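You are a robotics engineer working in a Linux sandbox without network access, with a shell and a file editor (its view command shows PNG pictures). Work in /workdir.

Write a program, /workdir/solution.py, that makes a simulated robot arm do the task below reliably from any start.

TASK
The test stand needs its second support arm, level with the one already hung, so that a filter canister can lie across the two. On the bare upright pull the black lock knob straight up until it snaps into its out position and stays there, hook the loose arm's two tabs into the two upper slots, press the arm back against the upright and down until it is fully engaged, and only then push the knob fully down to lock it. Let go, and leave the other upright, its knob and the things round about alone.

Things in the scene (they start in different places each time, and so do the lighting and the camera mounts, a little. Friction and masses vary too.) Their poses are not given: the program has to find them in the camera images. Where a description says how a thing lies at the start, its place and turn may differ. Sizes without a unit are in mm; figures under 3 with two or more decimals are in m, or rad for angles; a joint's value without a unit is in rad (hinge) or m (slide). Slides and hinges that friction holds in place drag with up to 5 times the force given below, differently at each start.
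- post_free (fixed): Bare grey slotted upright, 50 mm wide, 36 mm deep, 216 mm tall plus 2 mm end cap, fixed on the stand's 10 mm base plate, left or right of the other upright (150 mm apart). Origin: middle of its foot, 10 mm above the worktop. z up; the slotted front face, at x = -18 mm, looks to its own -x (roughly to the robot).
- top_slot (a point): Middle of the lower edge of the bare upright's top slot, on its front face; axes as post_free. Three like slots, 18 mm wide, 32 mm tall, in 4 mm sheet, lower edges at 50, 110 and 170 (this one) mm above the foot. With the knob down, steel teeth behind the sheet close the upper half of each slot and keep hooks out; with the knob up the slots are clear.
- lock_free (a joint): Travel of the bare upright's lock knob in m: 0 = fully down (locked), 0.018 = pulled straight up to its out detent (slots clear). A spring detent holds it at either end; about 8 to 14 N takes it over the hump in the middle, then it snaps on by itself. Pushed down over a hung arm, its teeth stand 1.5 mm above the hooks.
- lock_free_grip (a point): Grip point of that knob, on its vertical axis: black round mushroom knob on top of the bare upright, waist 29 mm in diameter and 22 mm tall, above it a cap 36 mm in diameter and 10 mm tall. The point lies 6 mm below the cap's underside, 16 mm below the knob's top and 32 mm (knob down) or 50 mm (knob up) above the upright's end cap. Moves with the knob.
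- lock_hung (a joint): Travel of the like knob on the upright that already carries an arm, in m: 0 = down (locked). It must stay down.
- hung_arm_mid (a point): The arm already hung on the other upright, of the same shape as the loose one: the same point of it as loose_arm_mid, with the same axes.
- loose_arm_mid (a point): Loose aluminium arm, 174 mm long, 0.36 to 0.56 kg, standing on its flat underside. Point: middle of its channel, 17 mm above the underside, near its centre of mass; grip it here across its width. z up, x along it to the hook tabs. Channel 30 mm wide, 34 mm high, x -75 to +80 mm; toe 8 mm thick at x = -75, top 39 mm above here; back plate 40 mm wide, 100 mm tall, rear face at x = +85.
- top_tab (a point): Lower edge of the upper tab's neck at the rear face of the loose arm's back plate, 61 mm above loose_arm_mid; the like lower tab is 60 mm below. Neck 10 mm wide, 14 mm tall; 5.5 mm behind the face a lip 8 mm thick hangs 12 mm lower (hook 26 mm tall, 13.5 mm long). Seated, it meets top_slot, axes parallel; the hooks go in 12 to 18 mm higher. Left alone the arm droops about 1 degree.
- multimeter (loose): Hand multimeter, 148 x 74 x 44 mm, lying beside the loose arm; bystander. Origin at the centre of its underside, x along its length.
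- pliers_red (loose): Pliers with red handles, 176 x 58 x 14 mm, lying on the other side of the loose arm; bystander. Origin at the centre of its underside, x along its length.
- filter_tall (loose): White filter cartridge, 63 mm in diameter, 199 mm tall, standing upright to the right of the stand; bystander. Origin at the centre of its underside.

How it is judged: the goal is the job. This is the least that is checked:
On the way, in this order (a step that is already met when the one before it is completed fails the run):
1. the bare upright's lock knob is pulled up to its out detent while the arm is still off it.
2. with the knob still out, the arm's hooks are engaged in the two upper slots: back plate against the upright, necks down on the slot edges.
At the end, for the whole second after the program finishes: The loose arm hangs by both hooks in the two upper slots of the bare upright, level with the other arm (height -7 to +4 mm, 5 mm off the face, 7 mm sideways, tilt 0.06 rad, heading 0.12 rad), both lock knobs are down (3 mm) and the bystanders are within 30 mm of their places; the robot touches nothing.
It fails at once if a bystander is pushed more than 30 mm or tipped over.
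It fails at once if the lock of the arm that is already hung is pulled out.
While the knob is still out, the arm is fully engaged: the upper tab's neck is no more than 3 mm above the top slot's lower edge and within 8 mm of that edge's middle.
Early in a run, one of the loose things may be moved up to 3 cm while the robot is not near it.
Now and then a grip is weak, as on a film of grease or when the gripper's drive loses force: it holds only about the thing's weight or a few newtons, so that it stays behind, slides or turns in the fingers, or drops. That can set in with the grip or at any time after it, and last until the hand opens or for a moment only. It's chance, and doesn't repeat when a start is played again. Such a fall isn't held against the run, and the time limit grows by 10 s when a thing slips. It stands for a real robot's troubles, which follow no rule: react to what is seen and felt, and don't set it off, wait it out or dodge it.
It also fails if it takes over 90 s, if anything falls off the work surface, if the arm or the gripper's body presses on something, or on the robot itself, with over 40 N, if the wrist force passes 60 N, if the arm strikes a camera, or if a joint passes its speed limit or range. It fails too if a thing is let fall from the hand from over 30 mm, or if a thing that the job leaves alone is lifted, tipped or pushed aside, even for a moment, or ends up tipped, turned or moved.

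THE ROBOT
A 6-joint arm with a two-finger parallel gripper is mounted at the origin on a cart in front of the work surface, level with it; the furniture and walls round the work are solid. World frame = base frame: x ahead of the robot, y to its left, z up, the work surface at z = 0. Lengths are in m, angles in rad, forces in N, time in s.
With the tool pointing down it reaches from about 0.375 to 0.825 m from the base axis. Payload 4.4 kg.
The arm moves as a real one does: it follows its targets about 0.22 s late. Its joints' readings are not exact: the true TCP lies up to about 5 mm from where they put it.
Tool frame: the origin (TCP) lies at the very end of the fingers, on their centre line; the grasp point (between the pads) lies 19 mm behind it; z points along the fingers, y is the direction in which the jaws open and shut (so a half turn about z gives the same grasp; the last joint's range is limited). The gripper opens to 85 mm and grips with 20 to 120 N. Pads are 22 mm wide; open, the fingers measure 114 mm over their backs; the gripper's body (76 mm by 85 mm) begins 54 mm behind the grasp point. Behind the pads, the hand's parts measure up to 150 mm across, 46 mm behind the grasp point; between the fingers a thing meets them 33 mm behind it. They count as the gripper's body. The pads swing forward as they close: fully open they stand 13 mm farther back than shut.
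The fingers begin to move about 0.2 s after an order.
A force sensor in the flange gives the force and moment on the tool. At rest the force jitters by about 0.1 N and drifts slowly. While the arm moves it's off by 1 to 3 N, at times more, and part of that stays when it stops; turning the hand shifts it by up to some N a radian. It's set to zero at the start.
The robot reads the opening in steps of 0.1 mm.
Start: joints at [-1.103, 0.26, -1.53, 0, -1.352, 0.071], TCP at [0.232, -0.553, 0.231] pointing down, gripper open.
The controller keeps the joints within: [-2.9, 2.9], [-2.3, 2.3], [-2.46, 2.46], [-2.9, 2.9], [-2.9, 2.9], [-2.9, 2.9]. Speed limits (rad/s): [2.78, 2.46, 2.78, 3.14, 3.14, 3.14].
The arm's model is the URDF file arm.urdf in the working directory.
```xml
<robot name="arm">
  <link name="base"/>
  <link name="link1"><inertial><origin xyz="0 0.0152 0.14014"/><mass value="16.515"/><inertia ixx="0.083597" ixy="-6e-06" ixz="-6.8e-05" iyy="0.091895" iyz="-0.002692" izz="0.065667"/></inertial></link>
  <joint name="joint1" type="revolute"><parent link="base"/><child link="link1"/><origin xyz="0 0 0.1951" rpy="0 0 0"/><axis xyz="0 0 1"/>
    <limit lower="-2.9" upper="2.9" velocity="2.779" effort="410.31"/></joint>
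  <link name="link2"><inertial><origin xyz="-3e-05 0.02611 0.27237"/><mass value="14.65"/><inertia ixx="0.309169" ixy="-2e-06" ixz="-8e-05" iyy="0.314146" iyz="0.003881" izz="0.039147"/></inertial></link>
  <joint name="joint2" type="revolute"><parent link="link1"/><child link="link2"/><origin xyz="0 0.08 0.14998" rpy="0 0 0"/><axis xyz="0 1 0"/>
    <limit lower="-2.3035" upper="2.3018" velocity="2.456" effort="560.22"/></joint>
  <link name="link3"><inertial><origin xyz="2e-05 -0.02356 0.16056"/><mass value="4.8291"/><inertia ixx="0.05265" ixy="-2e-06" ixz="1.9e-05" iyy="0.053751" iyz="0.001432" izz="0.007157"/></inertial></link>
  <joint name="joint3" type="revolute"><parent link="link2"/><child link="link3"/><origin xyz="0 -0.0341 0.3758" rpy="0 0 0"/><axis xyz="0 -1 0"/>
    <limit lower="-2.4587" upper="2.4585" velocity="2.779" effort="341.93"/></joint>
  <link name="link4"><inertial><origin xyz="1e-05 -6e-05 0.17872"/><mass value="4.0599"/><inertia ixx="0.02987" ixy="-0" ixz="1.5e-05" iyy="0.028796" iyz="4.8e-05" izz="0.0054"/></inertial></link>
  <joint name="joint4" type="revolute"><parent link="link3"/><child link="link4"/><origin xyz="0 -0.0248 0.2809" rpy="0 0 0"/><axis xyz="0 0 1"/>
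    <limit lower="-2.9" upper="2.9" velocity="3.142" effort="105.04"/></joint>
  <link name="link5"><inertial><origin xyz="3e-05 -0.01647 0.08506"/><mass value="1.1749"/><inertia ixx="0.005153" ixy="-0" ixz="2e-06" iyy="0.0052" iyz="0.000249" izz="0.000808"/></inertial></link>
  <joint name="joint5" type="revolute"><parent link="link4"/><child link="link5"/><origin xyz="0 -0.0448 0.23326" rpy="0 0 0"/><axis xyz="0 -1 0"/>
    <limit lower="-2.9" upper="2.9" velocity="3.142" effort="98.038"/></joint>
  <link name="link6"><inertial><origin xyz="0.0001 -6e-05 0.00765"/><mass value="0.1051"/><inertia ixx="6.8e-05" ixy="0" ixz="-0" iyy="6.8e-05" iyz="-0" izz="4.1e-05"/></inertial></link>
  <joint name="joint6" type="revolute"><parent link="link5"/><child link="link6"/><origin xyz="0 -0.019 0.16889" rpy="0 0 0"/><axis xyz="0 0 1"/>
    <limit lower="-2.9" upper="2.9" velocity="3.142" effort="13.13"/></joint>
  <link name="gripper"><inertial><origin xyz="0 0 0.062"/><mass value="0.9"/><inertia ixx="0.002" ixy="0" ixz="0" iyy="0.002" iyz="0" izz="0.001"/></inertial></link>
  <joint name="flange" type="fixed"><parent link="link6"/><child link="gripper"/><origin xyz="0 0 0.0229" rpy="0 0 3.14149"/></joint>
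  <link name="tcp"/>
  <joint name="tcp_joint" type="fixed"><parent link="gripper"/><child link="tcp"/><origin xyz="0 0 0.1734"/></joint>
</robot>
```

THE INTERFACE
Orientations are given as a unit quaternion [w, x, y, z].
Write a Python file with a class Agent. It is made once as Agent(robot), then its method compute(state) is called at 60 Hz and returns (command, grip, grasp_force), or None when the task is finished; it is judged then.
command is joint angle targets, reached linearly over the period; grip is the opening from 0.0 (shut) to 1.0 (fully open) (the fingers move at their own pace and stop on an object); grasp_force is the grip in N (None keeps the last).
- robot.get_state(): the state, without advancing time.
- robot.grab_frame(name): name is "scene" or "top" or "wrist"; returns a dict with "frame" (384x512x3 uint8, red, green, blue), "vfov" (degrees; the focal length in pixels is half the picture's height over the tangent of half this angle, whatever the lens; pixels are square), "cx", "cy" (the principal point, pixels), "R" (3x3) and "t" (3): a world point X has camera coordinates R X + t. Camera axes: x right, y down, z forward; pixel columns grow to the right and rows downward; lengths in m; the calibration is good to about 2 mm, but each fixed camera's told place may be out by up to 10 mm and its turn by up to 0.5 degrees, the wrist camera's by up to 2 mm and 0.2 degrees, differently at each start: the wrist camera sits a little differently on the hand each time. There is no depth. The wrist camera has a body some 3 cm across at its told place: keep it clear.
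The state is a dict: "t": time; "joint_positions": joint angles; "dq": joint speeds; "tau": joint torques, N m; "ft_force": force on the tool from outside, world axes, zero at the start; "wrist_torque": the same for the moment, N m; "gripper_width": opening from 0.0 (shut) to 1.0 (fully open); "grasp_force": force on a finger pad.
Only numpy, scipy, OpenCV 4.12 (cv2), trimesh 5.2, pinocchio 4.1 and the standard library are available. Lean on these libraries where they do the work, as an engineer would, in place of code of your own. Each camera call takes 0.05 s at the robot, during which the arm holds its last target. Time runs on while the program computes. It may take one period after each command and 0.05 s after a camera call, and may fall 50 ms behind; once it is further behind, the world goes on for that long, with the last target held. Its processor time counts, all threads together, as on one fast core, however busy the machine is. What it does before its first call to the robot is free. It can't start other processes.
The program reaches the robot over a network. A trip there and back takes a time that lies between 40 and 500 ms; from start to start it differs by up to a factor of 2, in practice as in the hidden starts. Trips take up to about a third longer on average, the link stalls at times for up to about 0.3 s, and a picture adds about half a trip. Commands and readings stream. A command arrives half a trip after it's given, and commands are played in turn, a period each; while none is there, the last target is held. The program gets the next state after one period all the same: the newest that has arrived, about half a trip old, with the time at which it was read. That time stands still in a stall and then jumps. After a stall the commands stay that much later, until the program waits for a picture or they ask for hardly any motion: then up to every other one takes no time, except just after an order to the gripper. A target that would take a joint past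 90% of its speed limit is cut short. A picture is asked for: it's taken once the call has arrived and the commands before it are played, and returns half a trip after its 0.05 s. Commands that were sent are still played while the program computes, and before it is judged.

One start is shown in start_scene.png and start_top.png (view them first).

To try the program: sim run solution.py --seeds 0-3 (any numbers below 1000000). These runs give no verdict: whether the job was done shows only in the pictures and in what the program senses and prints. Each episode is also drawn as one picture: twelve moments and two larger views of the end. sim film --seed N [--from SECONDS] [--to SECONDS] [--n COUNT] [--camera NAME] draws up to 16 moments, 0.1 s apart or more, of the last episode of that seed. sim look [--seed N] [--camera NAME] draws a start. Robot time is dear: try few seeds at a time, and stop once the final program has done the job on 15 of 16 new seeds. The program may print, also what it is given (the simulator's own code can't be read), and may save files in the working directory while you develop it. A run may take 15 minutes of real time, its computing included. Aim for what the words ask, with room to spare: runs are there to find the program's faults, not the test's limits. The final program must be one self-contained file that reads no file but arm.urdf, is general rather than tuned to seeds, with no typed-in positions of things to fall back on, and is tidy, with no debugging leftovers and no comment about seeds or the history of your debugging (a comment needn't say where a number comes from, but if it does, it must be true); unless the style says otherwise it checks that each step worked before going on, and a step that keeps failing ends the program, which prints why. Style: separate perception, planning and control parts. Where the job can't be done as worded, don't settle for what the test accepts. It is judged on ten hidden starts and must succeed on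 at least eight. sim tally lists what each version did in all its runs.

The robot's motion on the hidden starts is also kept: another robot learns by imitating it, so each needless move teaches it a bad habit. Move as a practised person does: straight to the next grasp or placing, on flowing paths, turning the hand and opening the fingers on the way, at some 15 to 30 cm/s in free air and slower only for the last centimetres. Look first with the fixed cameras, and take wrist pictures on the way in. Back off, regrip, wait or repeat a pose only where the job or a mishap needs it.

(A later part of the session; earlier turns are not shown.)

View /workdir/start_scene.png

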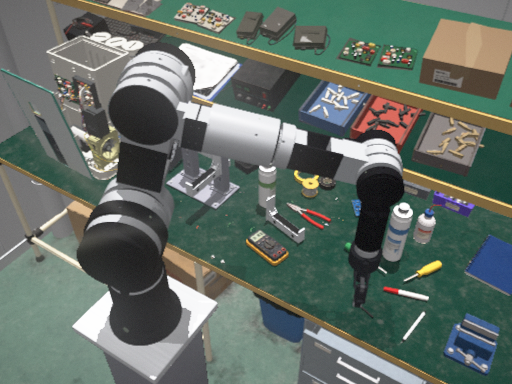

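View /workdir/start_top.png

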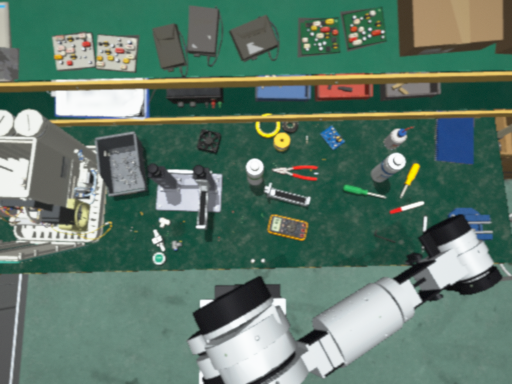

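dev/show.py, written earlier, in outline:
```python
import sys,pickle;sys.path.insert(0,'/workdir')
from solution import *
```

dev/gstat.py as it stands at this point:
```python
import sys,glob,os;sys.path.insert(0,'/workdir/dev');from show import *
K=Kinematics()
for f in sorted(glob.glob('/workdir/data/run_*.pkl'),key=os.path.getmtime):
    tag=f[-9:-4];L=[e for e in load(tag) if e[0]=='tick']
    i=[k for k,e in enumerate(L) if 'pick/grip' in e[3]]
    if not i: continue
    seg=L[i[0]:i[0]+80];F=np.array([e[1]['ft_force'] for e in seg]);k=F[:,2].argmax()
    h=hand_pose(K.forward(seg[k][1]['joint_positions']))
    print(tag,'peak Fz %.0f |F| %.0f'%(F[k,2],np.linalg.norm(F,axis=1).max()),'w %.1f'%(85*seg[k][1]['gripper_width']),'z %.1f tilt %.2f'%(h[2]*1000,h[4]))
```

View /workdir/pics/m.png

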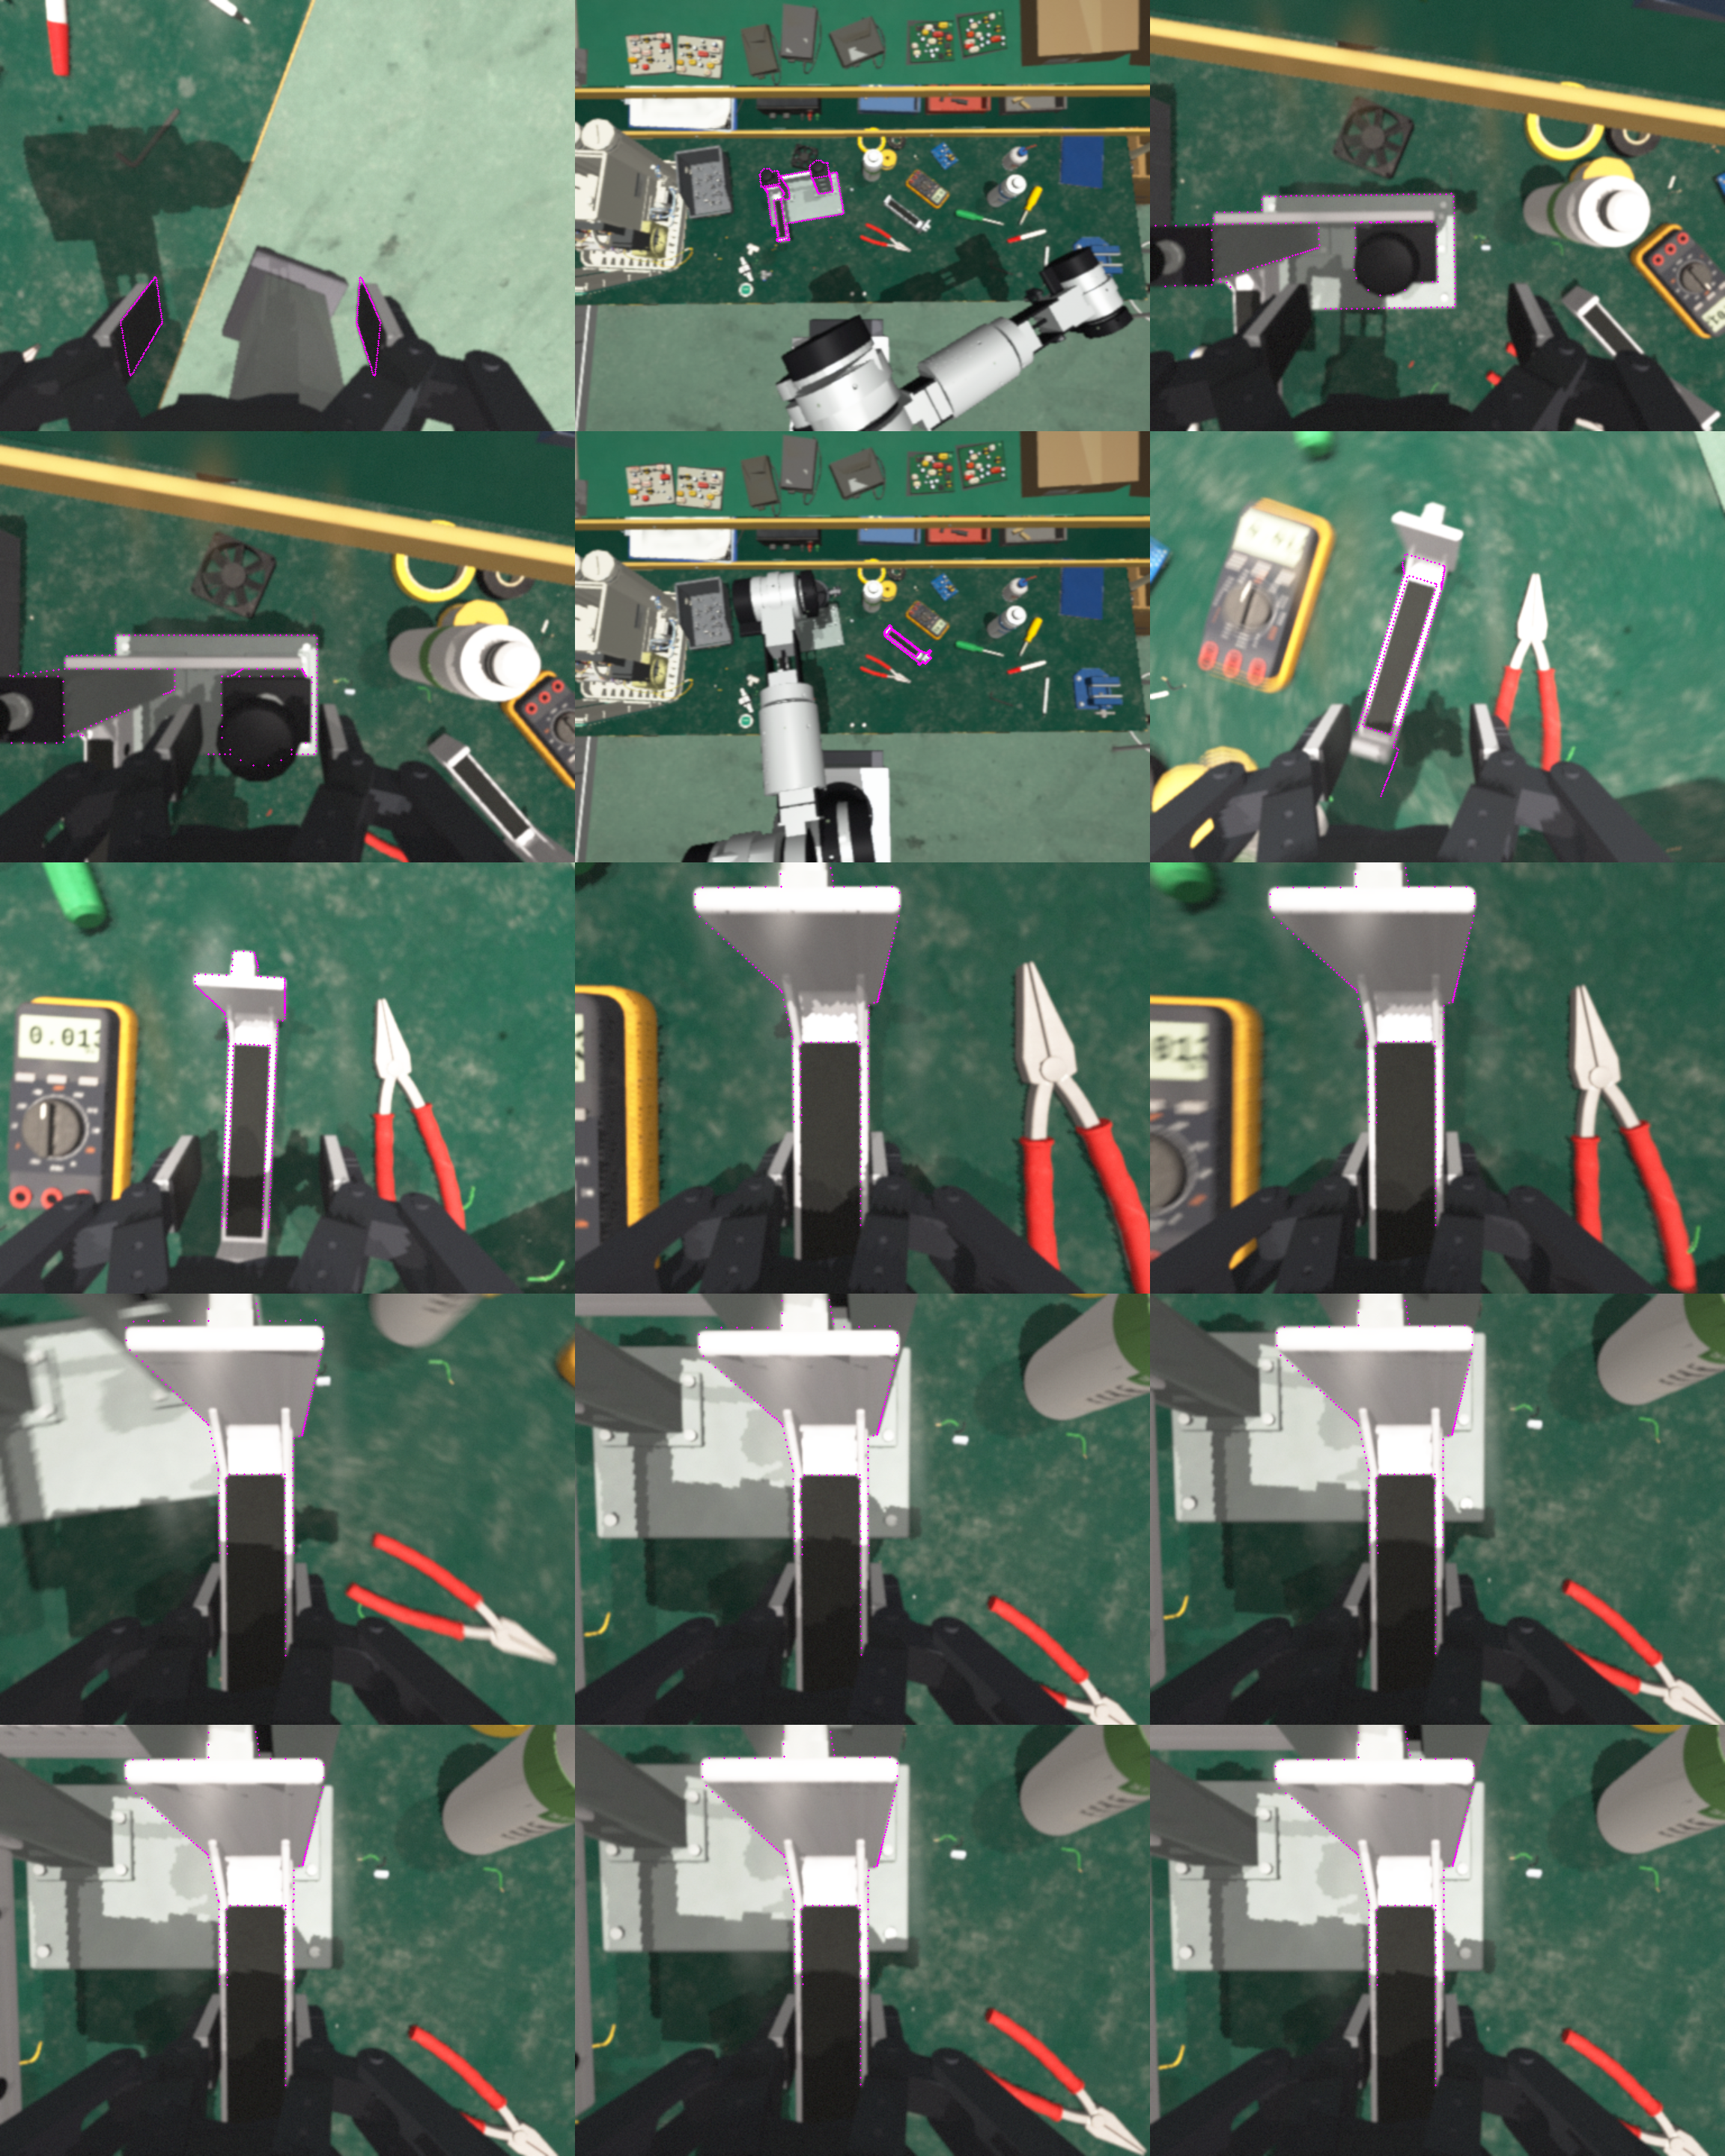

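```bash
cd /workdir && cat > dev/cmp.py <<'E'
import sys;sys.path.insert(0,'/workdir/dev');from show import *
ims=[]
for tag in sys.argv[1:]:
    L=load(tag);ph='';P=[]
    for e in L:
        if e[0]=='tick': ph=e[3]
        elif e[0]=='pic': P.append((ph,e[2]['frame']))
    i=[k for k,p in enumerate(P) if 'pick/grip' in p[0]][0]
    a,b=P[i+1][1],P[i+2][1]
    g=lambda x:(cv2.cvtColor(x,cv2.COLOR_RGB2GRAY)/255.)**.6*255
    m=np.dstack([g(a),g(b),g(b)]).astype(np.uint8)
    ims.append(cv2.resize(np.vstack([a[:,100:320],b[:,100:320],m[:,100:320]]),None,fx=1.7,fy=1.7,interpolation=cv2.INTER_CUBIC))
cv2.imwrite('/workdir/pics/c.png',np.hstack(ims)[...,::-1])
E
python dev/cmp.py aa3de 0029f 98537 ee6af f600b; python dev/show.py aa3de 13.8 15.2 3 | grep -E "^1[345]\." | cut -c1-200 | sed 's/hang_arm.bring_arm.//'
```

View /workdir/pics/c.png

```text
13.70 carry/approach/until [ 0.444 -0.289  0.041 -0.914 -0.008] [-5.4  4.9 51.1] F [-1.   0.2 -5.3] M [-0.03  0.    0.01] w 29.5 g 32 cpu 19
13.88 carry/approach/until [ 0.444 -0.289  0.071 -0.849  0.   ] [-8.9 10.1 30.7] F [-1.4  0.6 -4.8] M [0.01 0.05 0.04] w 29.5 g 32 cpu 0
13.93 carry/approach/until [ 0.445 -0.29   0.08  -0.829  0.007] [-13.2  17.5  31.5] F [-0.   0.9 -3.6] M [-0.01  0.01 -0.  ] w 28.8 g 81 cpu 0
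13.97 carry/approach/until [ 0.446 -0.29   0.088 -0.807  0.013] [-16.9  26.2  33.3] F [ 0.3  0.4 -3.9] M [-0.07 -0.06  0.02] w 28.8 g 81 cpu 0
14.03 carry/approach/until [ 0.445 -0.29   0.094 -0.776  0.015] [-18.4  35.1  36.3] F [ 0.3 -0.1 -4.6] M [-0.08 -0.06  0.03] w 28.8 g 81 cpu 1
14.08 carry/approach/until [ 0.442 -0.287  0.099 -0.728  0.012] [-17.1  43.2  38.9] F [-0.5 -1.7 -5.2] M [-0.11 -0.01  0.02] w 28.8 g 81 cpu 0
14.12 carry/approach/until [ 0.439 -0.284  0.103 -0.684  0.008] [-15.9  51.   42.3] F [-0.4 -0.9 -5.8] M [-0.12  0.02  0.02] w 28.8 g 81 cpu 0
14.18 carry/approach/until [ 0.435 -0.279  0.109 -0.621  0.004] [-13.7  56.9  43.6] F [-0.1 -1.4 -5. ] M [-0.11  0.04  0.02] w 28.8 g 81 cpu 0
14.18 carry/approach/until [ 0.434 -0.278  0.11  -0.61   0.004] [-14.4  67.6  49.1] F [-0.6 -1.3 -5.7] M [-0.1   0.04  0.03] w 28.8 g 81 cpu 0
14.18 carry/approach/until [ 0.434 -0.278  0.11  -0.61   0.004] [-15.4  79.6  55.1] F [-0.6 -1.3 -5.7] M [-0.1   0.04  0.03] w 28.8 g 81 cpu 0
14.32 carry/approach/until [ 0.428 -0.256  0.131 -0.409  0.003] [-9.6 70.2 39.8] F [-2.5  0.7 -4. ] M [0.03 0.06 0.07] w 28.8 g 81 cpu 1
14.38 carry/approach/until [ 0.427 -0.247  0.141 -0.332  0.008] [-9.2 73.1 35.2] F [-1.8  0.3 -2.7] M [0.06 0.04 0.05] w 28.8 g 81 cpu 0
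14.43 carry/approach/until [ 0.426 -0.24   0.148 -0.273  0.013] [-9.3 78.8 32.7] F [-2.1  0.5 -4. ] M [-0.01  0.03  0.06] w 28.8 g 81 cpu 0
14.47 carry/approach/until [ 0.425 -0.233  0.155 -0.21   0.015] [-8.9 84.2 31.1] F [-2.8 -0.7 -4.6] M [-0.07  0.03  0.08] w 28.8 g 81 cpu 0
14.53 carry/approach/until [ 0.424 -0.224  0.16  -0.141  0.015] [-8.  88.7 30.3] F [-2.8  0.2 -4.5] M [-0.09  0.03  0.07] w 28.8 g 81 cpu 0
14.58 carry/approach/until [ 0.423 -0.213  0.165 -0.054  0.012] [-6.7 90.1 29. ] F [-2.5 -1.4 -3.6] M [-0.09  0.04  0.1 ] w 28.8 g 81 cpu 1
14.62 carry/approach/until [ 0.422 -0.204  0.169  0.012  0.01 ] [-5.6 94.  29.2] F [-2.4 -0.9 -3.8] M [-0.07  0.02  0.07] w 28.8 g 81 cpu 1
14.68 carry/approach/until [ 0.421 -0.19   0.174  0.109  0.008] [-4.3 93.4 27.5] F [-2.8 -0.6 -4.3] M [-0.04  0.03  0.07] w 28.8 g 81 cpu 1
14.73 carry/approach/until [ 0.42  -0.178  0.179  0.194  0.008] [-3.2 94.3 26. ] F [-2.4 -0.6 -4.9] M [-0.03  0.04  0.09] w 28.8 g 81 cpu 0
14.78 carry/approach/until [ 0.42  -0.168  0.183  0.267  0.008] [-2.5 97.2 24.9] F [-2.6 -0.9 -4.1] M [-0.03  0.02  0.08] w 28.8 g 81 cpu 1
14.82 carry/approach/until [ 0.42  -0.155  0.188  0.354  0.008] [-1.8 97.8 22.6] F [-2.  -1.4 -4.2] M [-0.03  0.04  0.09] w 28.8 g 81 cpu 0
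14.88 carry/approach/until [ 0.42  -0.14   0.194  0.457  0.009] [-1.2 96.2 19.6] F [-1.4 -3.4 -3.8] M [-0.04  0.    0.11] w 28.8 g 81 cpu 0
14.93 carry/approach/until [ 0.42  -0.13   0.197  0.531  0.009] [-0.6 98.7 18.1] F [-2.9 -2.6 -4.3] M [-0.03  0.04  0.11] w 28.8 g 81 cpu 0
14.97 carry/approach/until [ 0.42  -0.117  0.201  0.619  0.01 ] [-0.  99.1 16.1] F [-2.8 -1.4 -4.5] M [-0.02  0.03  0.12] w 28.8 g 81 cpu 0
15.03 carry/approach/until [ 0.421 -0.104  0.205  0.708  0.009] [ 0.7 99.4 14.2] F [-2.9 -2.3 -4.6] M [-0.04  0.02  0.11] w 28.8 g 81 cpu 0
15.08 carry/approach/until [ 0.421 -0.088  0.209  0.812  0.009] [ 1.4 97.4 11.9] F [-5.4 -2.9 -4.5] M [-0.04  0.03  0.11] w 28.8 g 81 cpu 0
15.12 carry/approach/until [ 0.422 -0.077  0.212  0.886  0.008] [ 2.2 99.8 10.7] F [-4.6 -4.1 -3.4] M [-0.03  0.03  0.12] w 28.8 g 81 cpu 0
15.18 carry/approach/until [ 0.422 -0.062  0.215  0.99   0.008] [ 2.9 97.7  8.5] F [-2.9 -3.5 -4.2] M [-0.04  0.02  0.12] w 28.8 g 81 cpu 0
```

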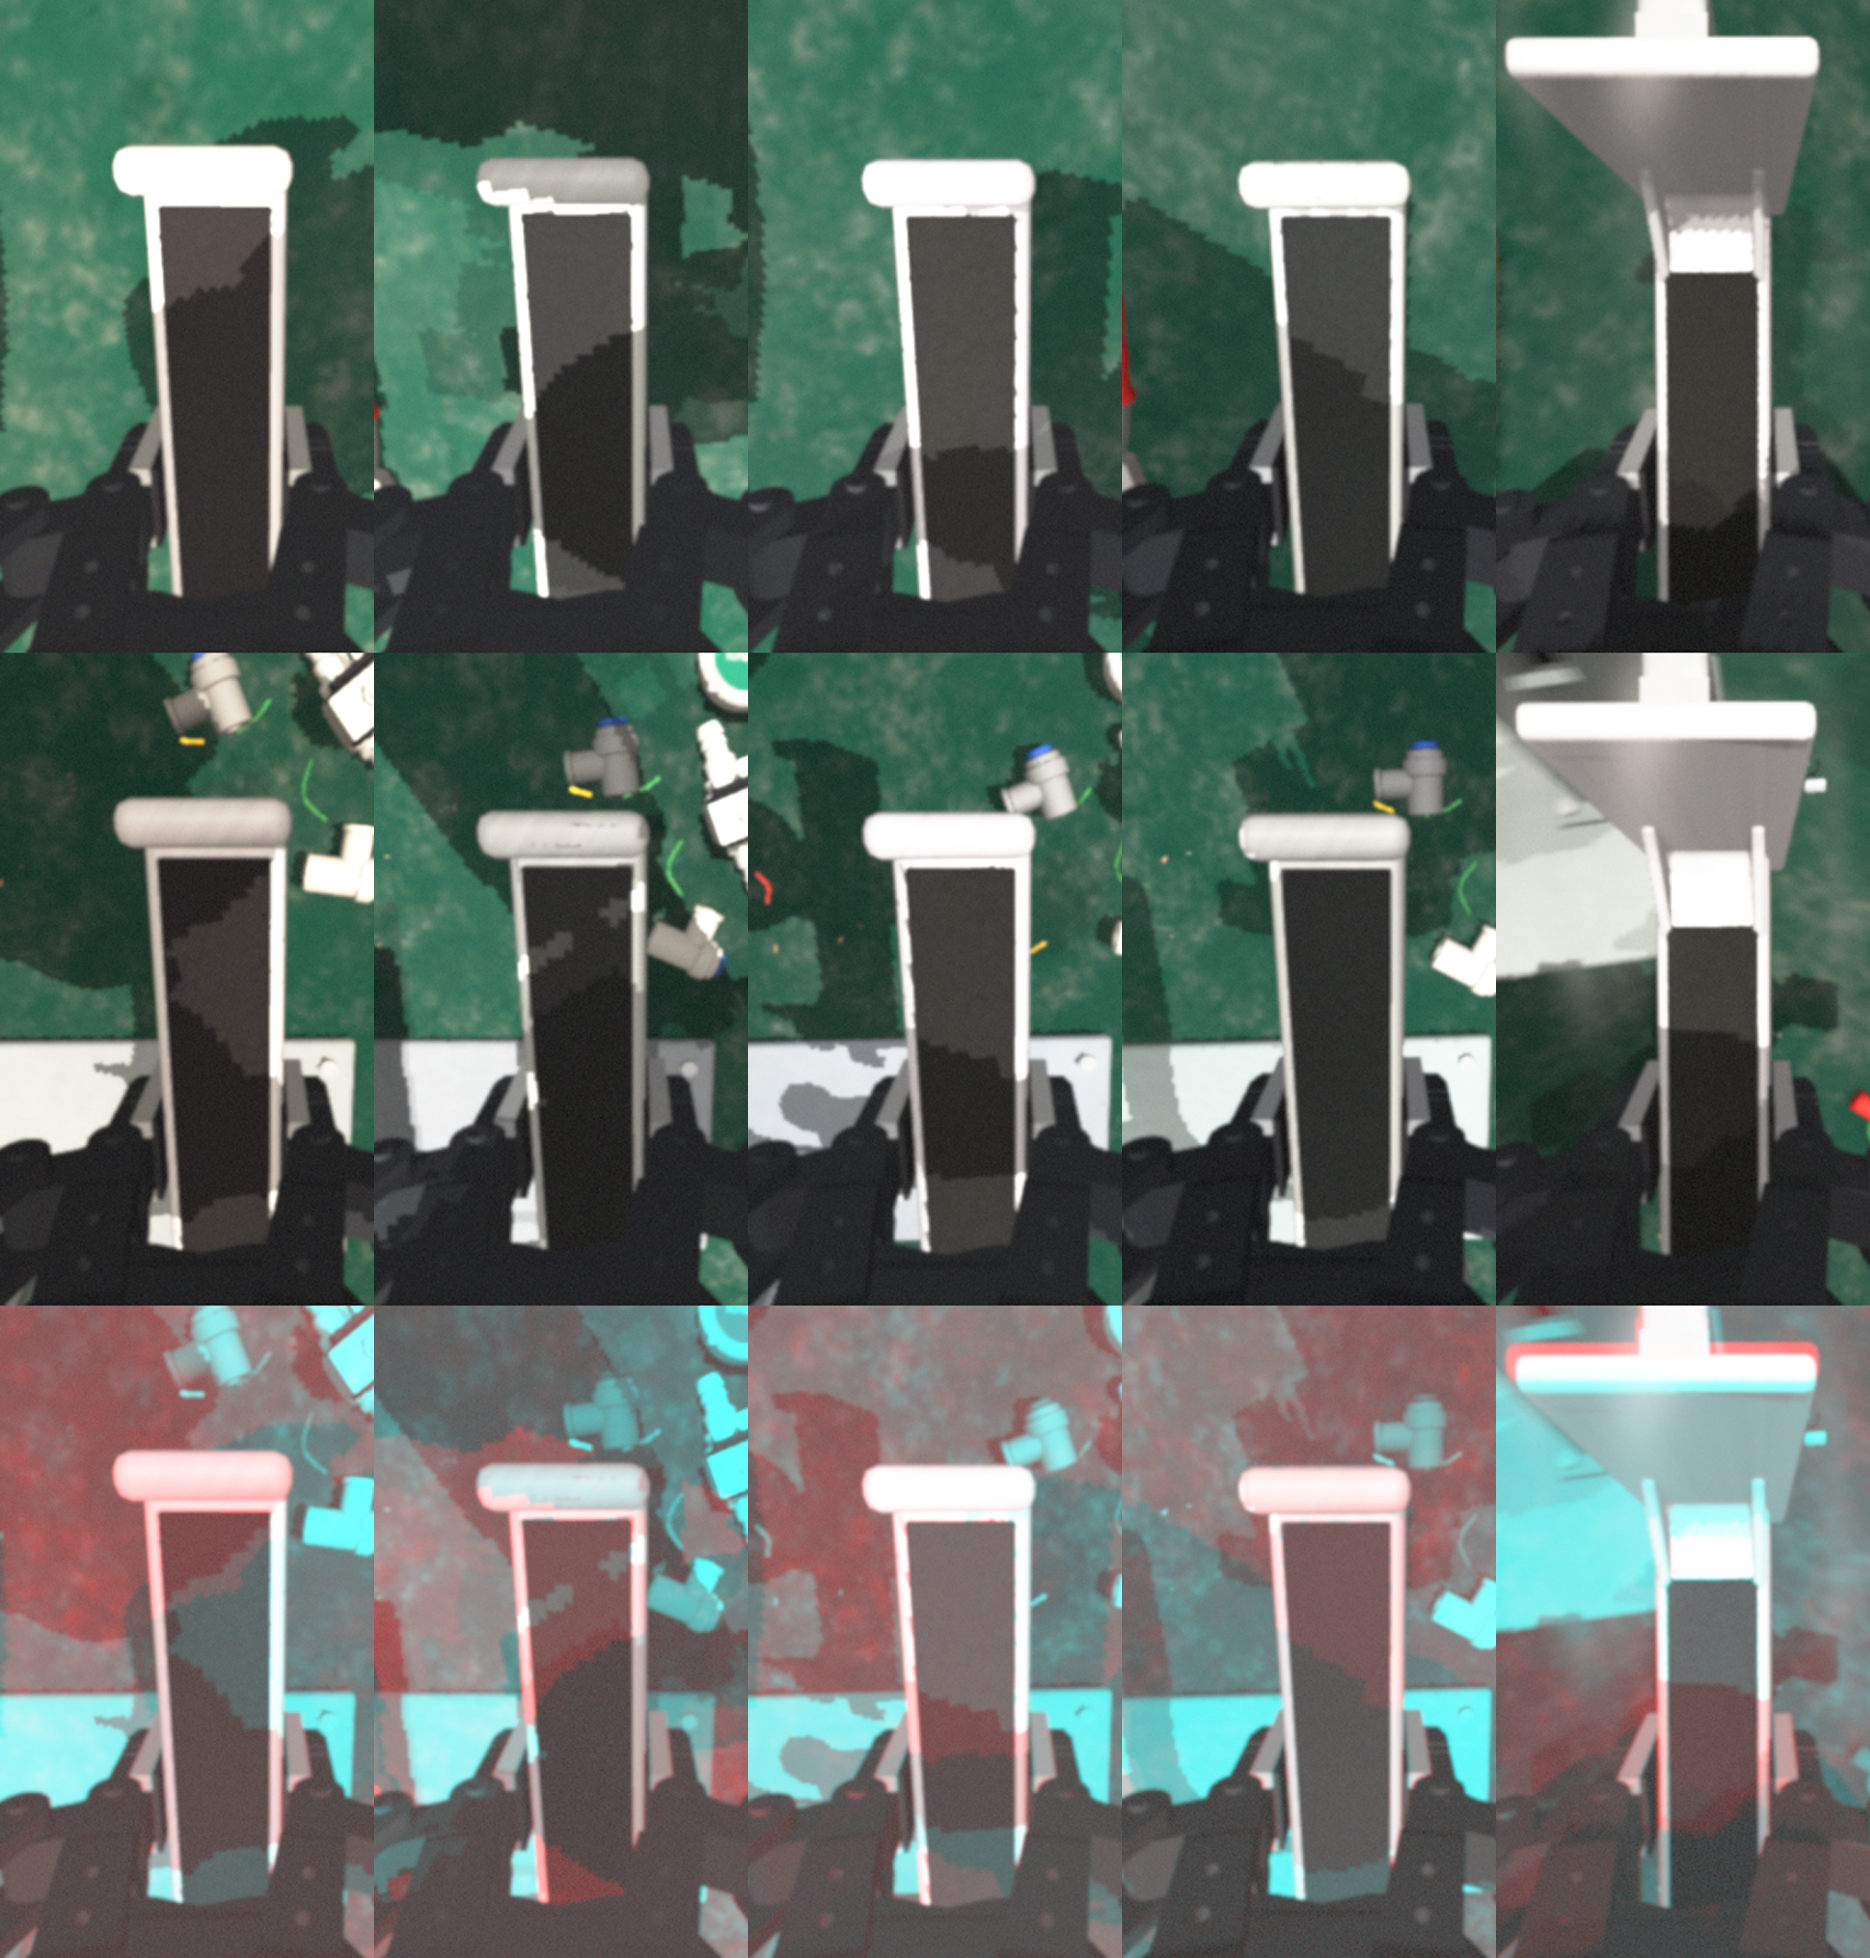

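```bash
cd /workdir && sed -n 44,312p solution.py; python dev/show.py f600b 12.2 13.9 4 | grep -E "^1[23]\." | cut -c1-200 | sed 's/hang_arm.bring_arm.//'
```

```text
# uprights, x into their front faces; the arm's frame is loose_arm_mid.
# ---------------------------------------------------------------------------------------------

MAT, ALU, BLACK, STEEL, PLATE = range(5)
COLOURS = np.array([[40, 95], [205, 205], [45, 43], [105, 110], [190, 200]], float)  # red, green

POST_OFFSET = 75 * MM
KNOB_TOP = 276 * MM
KNOB_TRAVEL = 18 * MM
ARM_WIDTH = 30 * MM
ARM_MID_HEIGHT = 17 * MM
HOOK_LENGTH = 13.5 * MM
HOOK_LIFT = 15 * MM


def box(x, y, z):
    return np.array(list(itertools.product(x, y, z)), float) * MM


def drum(y, radius, z):
    angles = np.linspace(0, 2 * np.pi, 16, endpoint=False)
    return np.array([(radius * np.cos(a), y + radius * np.sin(a), h) for a in angles for h in z]) * MM


def seat(side):
    """Pose of an arm hanging on the left (+1) or right (-1) upright, in the stand's frame."""
    return placed(-103 * MM, side * POST_OFFSET, 119 * MM)


def arm_solids():
    toe = np.vstack([box((-68, -60), (-14.8, 14.8), (-17,)), box((-76.6, -69), (-14.8, 14.8), (38,)),
                     box((-75, -70.6), (-13.2, 13.2), (39.6,))])
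    solids = [(box((-68, 80), (-15, 15), (-17, 16)), ALU), (toe, ALU),
              (box((80, 85), (-20, 20), (-17, 83)), ALU),
              (box((-65.3, 58.8), (-11.7, 11.7), (16, 17.3)), BLACK)]
    for z in (1, 61):
        solids += [(box((85, 90.5), (-5, 5), (z, z + 14)), ALU),
                   (box((90.5, 98.5), (-5, 5), (z - 12, z + 14)), ALU)]
    for faces in ((-15, -12), (12, 15)):
        gusset = [(x, y, z) for x, z in ((60, 16), (80, 16), (80, 38)) for y in faces]
        solids.append((np.array(gusset) * MM, ALU))
    return solids


def post_solids(side):
    y = side * POST_OFFSET / MM
    return [(box((-18, 18), (y - 25, y + 25), (14, 226)), STEEL),
            (box((-20, 20), (y - 27, y + 27), (226, 228)), BLACK),
            (drum(y, 14.5, (244, 266)), BLACK),
            (drum(y, 17.7, (266, 273)), BLACK)]


def stand_solids(bare_side):
    return [(box((-99, 49), (-124.5, 124.5), (0, 10)), PLATE),
            (box((18, 28.5), (-100, 100), (118, 144.5)), ALU),
            *post_solids(1), *post_solids(-1),
            *[(apply(seat(-bare_side), corners), material) for corners, material in arm_solids()]]


def knob_cap_solids():
    """A lowered knob's cap, up to where its rounded rim shows from close above, about the upright's axis."""
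    return [(drum(0, 17.7, (266, 272.4)), BLACK)]


def pad_solids():
    """The inner faces of the fully open finger pads, in the hand's frame."""
    return [(box((-10.6, 11.4), (42.5 * side, 43 * side), (-26.4, 4.6)), BLACK) for side in (1, -1)]


def filter_solids():
    return [(drum(0, 31.5, (0, 183)), ALU)]


# ---------------------------------------------------------------------------------------------
# Perception
# ---------------------------------------------------------------------------------------------

Outline = namedtuple("Outline", "pixels normals contrast motion outer length tolerance")
Fit = namedtuple("Fit", "pose quality count")


class Model:
    """A thing made of convex solids, with points sampled along their edges (up to x = `cutoff`)."""

    def __init__(self, solids, spacing, cutoff=np.inf):
        planes, points, tangents, flanks = [], [], [], []
        for corners, _ in solids:
            hull = ConvexHull(corners)
            planes.append(np.unique(hull.equations.round(6), axis=0))
            for face, corner in np.ndindex(hull.neighbors.shape):
                other = hull.neighbors[face, corner]
                normals = hull.equations[[face, other], :3]
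                if other < face or normals[0] @ normals[1] > 0.999:
                    continue
                a, b = corners[np.delete(hull.simplices[face], corner)]
                length = np.linalg.norm(b - a)
                count = max(1, round(length / spacing))
                points += [a + (b - a) * (k + 0.5) / count for k in range(count)]
                tangents += [(b - a) / length] * count
                flanks += [normals] * count
        self.first_planes = np.cumsum([0] + [len(p) for p in planes[:-1]])
        self.planes = np.vstack(planes).astype(np.float32)
        self.materials = np.array([material for _, material in solids])
        used = np.array(points)[:, 0] < cutoff
        self.points, self.tangents, self.flanks = (np.array(a)[used] for a in (points, tangents, flanks))

    def cast(self, eye, rays):
        """Depth (in ray lengths) and material of what each ray hits first."""
        slope = self.planes[:, :3] @ rays.T.astype(np.float32) + np.float32(1e-12)
        depth = -(self.planes @ np.float32([*eye, 1]))[:, None] / slope
        spans = zip(np.split(np.where(slope < 0, depth, 0), self.first_planes[1:]),
                    np.split(np.where(slope < 0, np.inf, depth), self.first_planes[1:]))
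        enter, leave = np.array([(a.max(0), b.min(0)) for a, b in spans]).transpose(1, 0, 2)
        enter[enter > leave] = np.inf
        nearest = enter.min(0)
        return nearest, np.where(np.isfinite(nearest), self.materials[enter.argmin(0)], MAT)

    def outline(self, view, pose):
        """The visible edge points that part two unlike materials, as they should appear in a view."""
        to_camera = view.from_world * pose
        eye = to_camera.inverse().translation
        facing = np.einsum("nfi,ni->nf", self.flanks, self.points - eye)
        local = apply(to_camera, self.points)
        rim = (facing[:, 0] * facing[:, 1] < 0) & (local[:, 2] > 0.03) & view.sees(view.project(local))
        points, local = self.points[rim], local[rim]
        rays = points - eye
        across = np.cross(rays, self.tangents[rim])
        length = np.linalg.norm(across, axis=1) / np.linalg.norm(rays, axis=1)
        across /= np.linalg.norm(across, axis=1, keepdims=True) + 1e-12
        aside = across * 0.7 * local[:, 2:] / view.focal
        depth, material = (a.reshape(3, -1) for a in self.cast(eye, np.vstack([rays, rays + aside, rays - aside])))
        contrast = COLOURS[material[1]] - COLOURS[material[2]]
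        strength = np.linalg.norm(contrast, axis=1, keepdims=True)
        keep = ((1 - depth[0]) * local[:, 2] < 0.7 * MM) & (strength[:, 0] > 40)

        points, local = points[keep], local[keep]
        normals = (across[keep] @ to_camera.rotation.T)[:, :2]
        normals /= np.linalg.norm(normals, axis=1, keepdims=True) + 1e-12
        slide = to_camera.rotation[:2] - (local[:, :2] / local[:, 2:])[:, :, None] * to_camera.rotation[2]
        slide *= view.focal / local[:, 2, None, None]
        motion = np.concatenate([slide, np.cross(points[:, None], slide)], axis=2)
        tolerance = np.maximum(0.9, 0.55 * MM * view.focal / local[:, 2])
        return Outline(view.project(local), normals, contrast[keep] / strength[keep], motion,
                       (material[1:, keep] == MAT).any(0), length[keep], tolerance)


class View:
    """A camera picture with its calibration; `hidden` lists pixel polygons to be ignored."""

    def __init__(self, shot, hidden=()):
        self.rgb = shot["frame"]
        height, width = self.rgb.shape[:2]
        self.focal = height / 2 / np.tan(np.radians(shot["vfov"]) / 2)
        self.centre = np.array([shot["cx"], shot["cy"]])
        self.from_world = pin.SE3(np.array(shot["R"], float), np.array(shot["t"], float))
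        self.image = self.rgb[..., :2].astype(np.float32)
        self.usable = np.pad(np.ones((height - 8, width - 8), np.uint8), 4)
        for polygon in hidden:
            cv2.fillPoly(self.usable, [np.int32(polygon)], 0)
        self._gradients = {}

    def project(self, local):
        return self.centre + self.focal * local[..., :2] / np.maximum(local[..., 2:], 1e-3)

    def on_plane(self, pixel, z):
        """The world point at height z that a pixel shows."""
        to_world = self.from_world.inverse()
        ray = to_world.rotation @ np.append((pixel - self.centre) / self.focal, 1)
        return to_world.translation + ray * (z - to_world.translation[2]) / ray[2]

    def sees(self, pixels):
        height, width = self.usable.shape
        return self.usable[np.clip(pixels[:, 1], 0, height - 1).astype(int),
                           np.clip(pixels[:, 0], 0, width - 1).astype(int)] > 0

    def gradients(self, blur):
        if blur not in self._gradients:
            smooth = cv2.GaussianBlur(self.image, (0, 0), blur)
            self._gradients[blur] = cv2.merge([cv2.Sobel(smooth, -1, dx, 1 - dx, scale=blur / 8) for dx in (1, 0)])
        return self._gradients[blur]

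    def edge_offsets(self, outline, reach, any_background):
        """For each outline point: pixels along its normal to the matching edge, and whether there is one."""
        steps = np.arange(-reach - 1, reach + 1.1, 0.5)
        grid = outline.pixels[:, None] + steps[:, None] * outline.normals[:, None]
        colours = cv2.remap(self.image, np.float32(grid), None, cv2.INTER_LINEAR, borderMode=cv2.BORDER_REPLICATE)
        profile = np.einsum("nsc,nc->ns", colours, outline.contrast)
        rise, steps = profile[:, 3:] - profile[:, :-3], (steps[3:] + steps[:-3]) / 2
        if any_background:
            rise = np.where(outline.outer[:, None], np.maximum(rise, -0.5 * rise), rise)
        best = (rise * np.exp(-0.5 * (steps / reach) ** 2)).argmax(1)
        inner = np.clip(best, 1, len(steps) - 2)
        before, peak, after = (rise[np.arange(len(rise)), inner + k] for k in (-1, 0, 1))
        fraction = np.clip(0.5 * (before - after) / np.minimum(before - 2 * peak + after, -1e-6), -1, 1)
        bloom = 0.35 * np.sign(outline.contrast.sum(1)) * np.clip(peak / 100, 0, 1)  # bright faces look larger
        return steps[inner] + 0.5 * fraction + bloom, (best == inner) & (peak > 8)


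def twists(**axes):
    """All combinations of small motions; each keyword is an axis with (half range, step)."""
    names = ("x", "y", "z", "roll", "pitch", "yaw")
    spans = [axes.get(name, (0, 1)) for name in names]
    values = [step * np.arange(-round(half / step), round(half / step) + 1) for half, step in spans]
    return np.float32(np.stack(np.meshgrid(*values), -1).reshape(-1, 6))


def scan(model, view, guess, shifts, blur):
    """Try the guess with each small motion; return the best match's score and pose."""
    outline = model.outline(view, guess)
    if len(outline.pixels) < 12:
        return 0.0, guess
    pixels, normals, contrast, motion = (np.float32(a[::1 + len(a) // 120]) for a in outline[:4])
    where = (shifts @ motion.reshape(-1, 6).T).reshape(len(shifts), -1, 2) + pixels
    gradient = cv2.remap(view.gradients(blur), where, None, cv2.INTER_NEAREST)
    weights = (normals[:, :, None] * contrast[:, None]).reshape(-1, 4)
    scores = np.tanh(np.einsum("knc,nc->kn", gradient, weights) / 10).mean(1)
    shift = np.float64(shifts[scores.argmax()])
    return scores.max(), guess * pin.SE3(pin.exp3(shift[3:]), shift[:3])


def refine(model, view, guess, spread, reaches, any_background=False):
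    """Robust least-squares fit of the outline; `spread` is the trust in the guess, axis by axis."""
    pose = guess
    stiffness = 1 / np.square(spread)
    for reach in reaches:
        outline = model.outline(view, pose)
        if len(outline.pixels) < 12:
            return Fit(guess, 0.0, 0)
        offsets, found = view.edge_offsets(outline, reach, any_background)
        jacobian = np.einsum("na,nak->nk", outline.normals, outline.motion)
        pull = stiffness * pin.log6(guess.actInv(pose)).vector
        step = np.zeros(6)
        for _ in range(5):
            misfit = (offsets - jacobian @ step) / (outline.tolerance * reach / 2.7)
            weights = found * outline.length / (1 + misfit ** 2) ** 2
            step = np.linalg.solve(jacobian.T @ (weights[:, None] * jacobian) + np.diag(stiffness),
                                   jacobian.T @ (weights * offsets) - pull)
        pose = pose * pin.exp6(step)
    agree = found & (np.abs(offsets - jacobian @ step) < outline.tolerance)
    return Fit(pose, np.average(agree, weights=outline.length), len(offsets))


def grey_blobs(view, grey, thickness, areas, z):
    """Centre and long-axis direction of the colourless patches within the robot's reach."""
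    smooth = cv2.GaussianBlur(view.rgb, (0, 0), 0.7).astype(np.float32)
    saturation, brightness = grey
    mask = np.uint8((np.ptp(smooth, axis=2) < saturation * smooth.max(2)) & (smooth.max(2) > brightness))
    pixel = (view.from_world.inverse().translation[2] - z) / view.focal
    size = int(thickness / pixel) | 1
    mask = cv2.morphologyEx(mask, cv2.MORPH_CLOSE, np.ones((2, 2), np.uint8))
    mask = cv2.morphologyEx(mask, cv2.MORPH_OPEN, cv2.getStructuringElement(cv2.MORPH_ELLIPSE, (size, size)))
    for contour in cv2.findContours(mask, cv2.RETR_EXTERNAL, cv2.CHAIN_APPROX_SIMPLE)[0]:
        m = cv2.moments(contour)
        if not areas[0] < m["m00"] * pixel ** 2 < areas[1]:
            continue
        middle = np.array([m["m10"], m["m01"]]) / m["m00"]
        angle = 0.5 * np.arctan2(2 * m["mu11"], m["mu20"] - m["mu02"])
        centre = view.on_plane(middle, z)
        along = view.on_plane(middle + (np.cos(angle), np.sin(angle)), z) - centre
        if 0.28 < np.hypot(*centre[:2]) < 0.8:
            yield centre, np.arctan2(along[1], along[0])


def hand_mask(opening):
    """Pixel polygons that the gripper covers in the wrist picture."""
    left, right = 233 - 950 * opening, 233 + 950 * opening
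    return [[(0, 300), (left - 110, 275), (left - 45, 234), (left + 1, 234), (left + 1, 384), (0, 384)],
            [(512, 300), (right + 120, 275), (right + 50, 234), (right - 1, 234), (right - 1, 384), (512, 384)],
            [(0, 325), (512, 325), (512, 384), (0, 384)]]
12.24 carry/approach/until [ 0.556 -0.223  0.045 -2.233  0.276] [-2.1 18.5 42.2] F [-5.5  1.2 -5.7] M [ 0.39 -0.04 -0.08] w 29.3 g 32 cpu 16
12.45 carry/approach/until [ 0.557 -0.217  0.078 -2.129  0.265] [-6.7 23.1 14.2] F [-4.8 -1.8 -8.1] M [ 0.27 -0.13 -0.01] w 28.5 g 81 cpu 0
12.52 carry/approach/until [ 0.554 -0.213  0.085 -2.093  0.266] [-6.9 30.2 11.4] F [-6.2 -0.  -3.2] M [ 0.36  0.08 -0.09] w 28.5 g 81 cpu 0
12.58 carry/approach/until [ 0.554 -0.21   0.09  -2.049  0.265] [-9.5 38.1 10.8] F [-4.2 -0.9 -3. ] M [ 0.29 -0.08 -0.04] w 28.5 g 81 cpu 0
12.65 carry/approach/until [ 0.554 -0.205  0.092 -1.983  0.266] [-12.2  44.6  12. ] F [-3.  -0.8 -4.3] M [ 0.27 -0.14 -0.  ] w 28.5 g 81 cpu 0
12.72 carry/approach/until [ 0.552 -0.198  0.093 -1.898  0.266] [-12.8  48.5  14. ] F [-2.7 -1.1 -4. ] M [ 0.31 -0.1   0.01] w 28.5 g 81 cpu 0
12.78 carry/approach/until [ 0.548 -0.188  0.095 -1.8    0.266] [-11.9  50.5  15.5] F [-2.8 -0.5 -4.8] M [ 0.37 -0.04 -0.03] w 28.5 g 81 cpu 0
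12.85 carry/approach/until [ 0.544 -0.178  0.098 -1.693  0.266] [-10.9  51.5  15.4] F [-2.2 -0.2 -3.4] M [ 0.42  0.02 -0.02] w 28.5 g 81 cpu 0
12.92 carry/approach/until [ 0.541 -0.167  0.103 -1.582  0.265] [-10.5  52.2  13.9] F [-3.1 -0.7 -3.9] M [ 0.4   0.05 -0.01] w 28.5 g 81 cpu 0
12.98 carry/approach/until [ 0.538 -0.156  0.107 -1.466  0.265] [-10.7  52.8  12. ] F [-1.  -0.5 -4.2] M [ 0.39  0.08 -0.01] w 28.5 g 81 cpu 0
13.05 carry/approach/until [ 0.536 -0.144  0.112 -1.349  0.266] [-11.   53.6  10.1] F [-0.5 -0.8 -3.9] M [ 0.41  0.1  -0.02] w 28.5 g 81 cpu 0
13.12 carry/approach/until [ 0.534 -0.134  0.116 -1.228  0.269] [-11.2  55.1   8.5] F [ 0.6  0.  -4.7] M [0.42 0.15 0.  ] w 28.5 g 81 cpu 0
13.18 carry/approach/until [ 0.532 -0.123  0.12  -1.107  0.272] [-11.   56.4   7.6] F [-0.6 -1.3 -3.3] M [ 0.33  0.17 -0.  ] w 28.5 g 81 cpu 0
13.25 carry/approach/until [ 0.529 -0.111  0.122 -0.987  0.271] [-10.1  56.7   7.6] F [-0.  -0.4 -4.6] M [ 0.37  0.2  -0.  ] w 28.5 g 81 cpu 0
13.32 carry/approach/until [ 0.526 -0.099  0.125 -0.866  0.27 ] [-9.  57.1  7.7] F [ 0.3  0.4 -3.6] M [ 0.36  0.23 -0.01] w 28.5 g 81 cpu 0
13.38 carry/approach/until [ 0.523 -0.087  0.127 -0.745  0.269] [-7.8 57.5  7.6] F [ 1.5  0.4 -3.9] M [0.3  0.27 0.  ] w 28.5 g 81 cpu 0
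13.45 carry/approach/until [ 0.521 -0.075  0.13  -0.623  0.269] [-6.2 57.9  7.5] F [ 2.5  1.7 -4. ] M [ 0.3   0.27 -0.01] w 28.5 g 81 cpu 0
13.52 carry/approach/until [ 0.519 -0.063  0.132 -0.501  0.268] [-4.3 58.1  7.2] F [ 2.6  2.1 -4.2] M [ 0.29  0.3  -0.  ] w 28.5 g 81 cpu 0
13.58 carry/approach/until [ 0.517 -0.05   0.135 -0.379  0.268] [-1.8 57.5  6.7] F [ 0.9  1.3 -3.6] M [0.27 0.35 0.  ] w 28.5 g 81 cpu 0
13.65 carry/approach/until [ 0.515 -0.039  0.138 -0.26   0.269] [ 1.3 55.5  5.8] F [ 3.8  2.3 -3.7] M [0.22 0.35 0.  ] w 28.5 g 81 cpu 0
13.72 carry/approach/until [ 0.515 -0.027  0.14  -0.146  0.27 ] [ 5.  51.3  4.4] F [ 2.6  3.  -1.9] M [ 0.19  0.31 -0.01] w 29.1 g 48 cpu 1
13.78 carry/approach/until [ 0.514 -0.017  0.142 -0.056  0.272] [ 8.8 46.2  3.6] F [ 4.4  3.  -4.2] M [0.13 0.26 0.  ] w 28.5 g 80 cpu 1
13.80 hook/until [ 0.514 -0.013  0.142 -0.023  0.273] [ 9.8 42.9  3.5] F [ 3.   4.  -4.3] M [0.16 0.34 0.01] w 28.5 g 80 cpu 25
```

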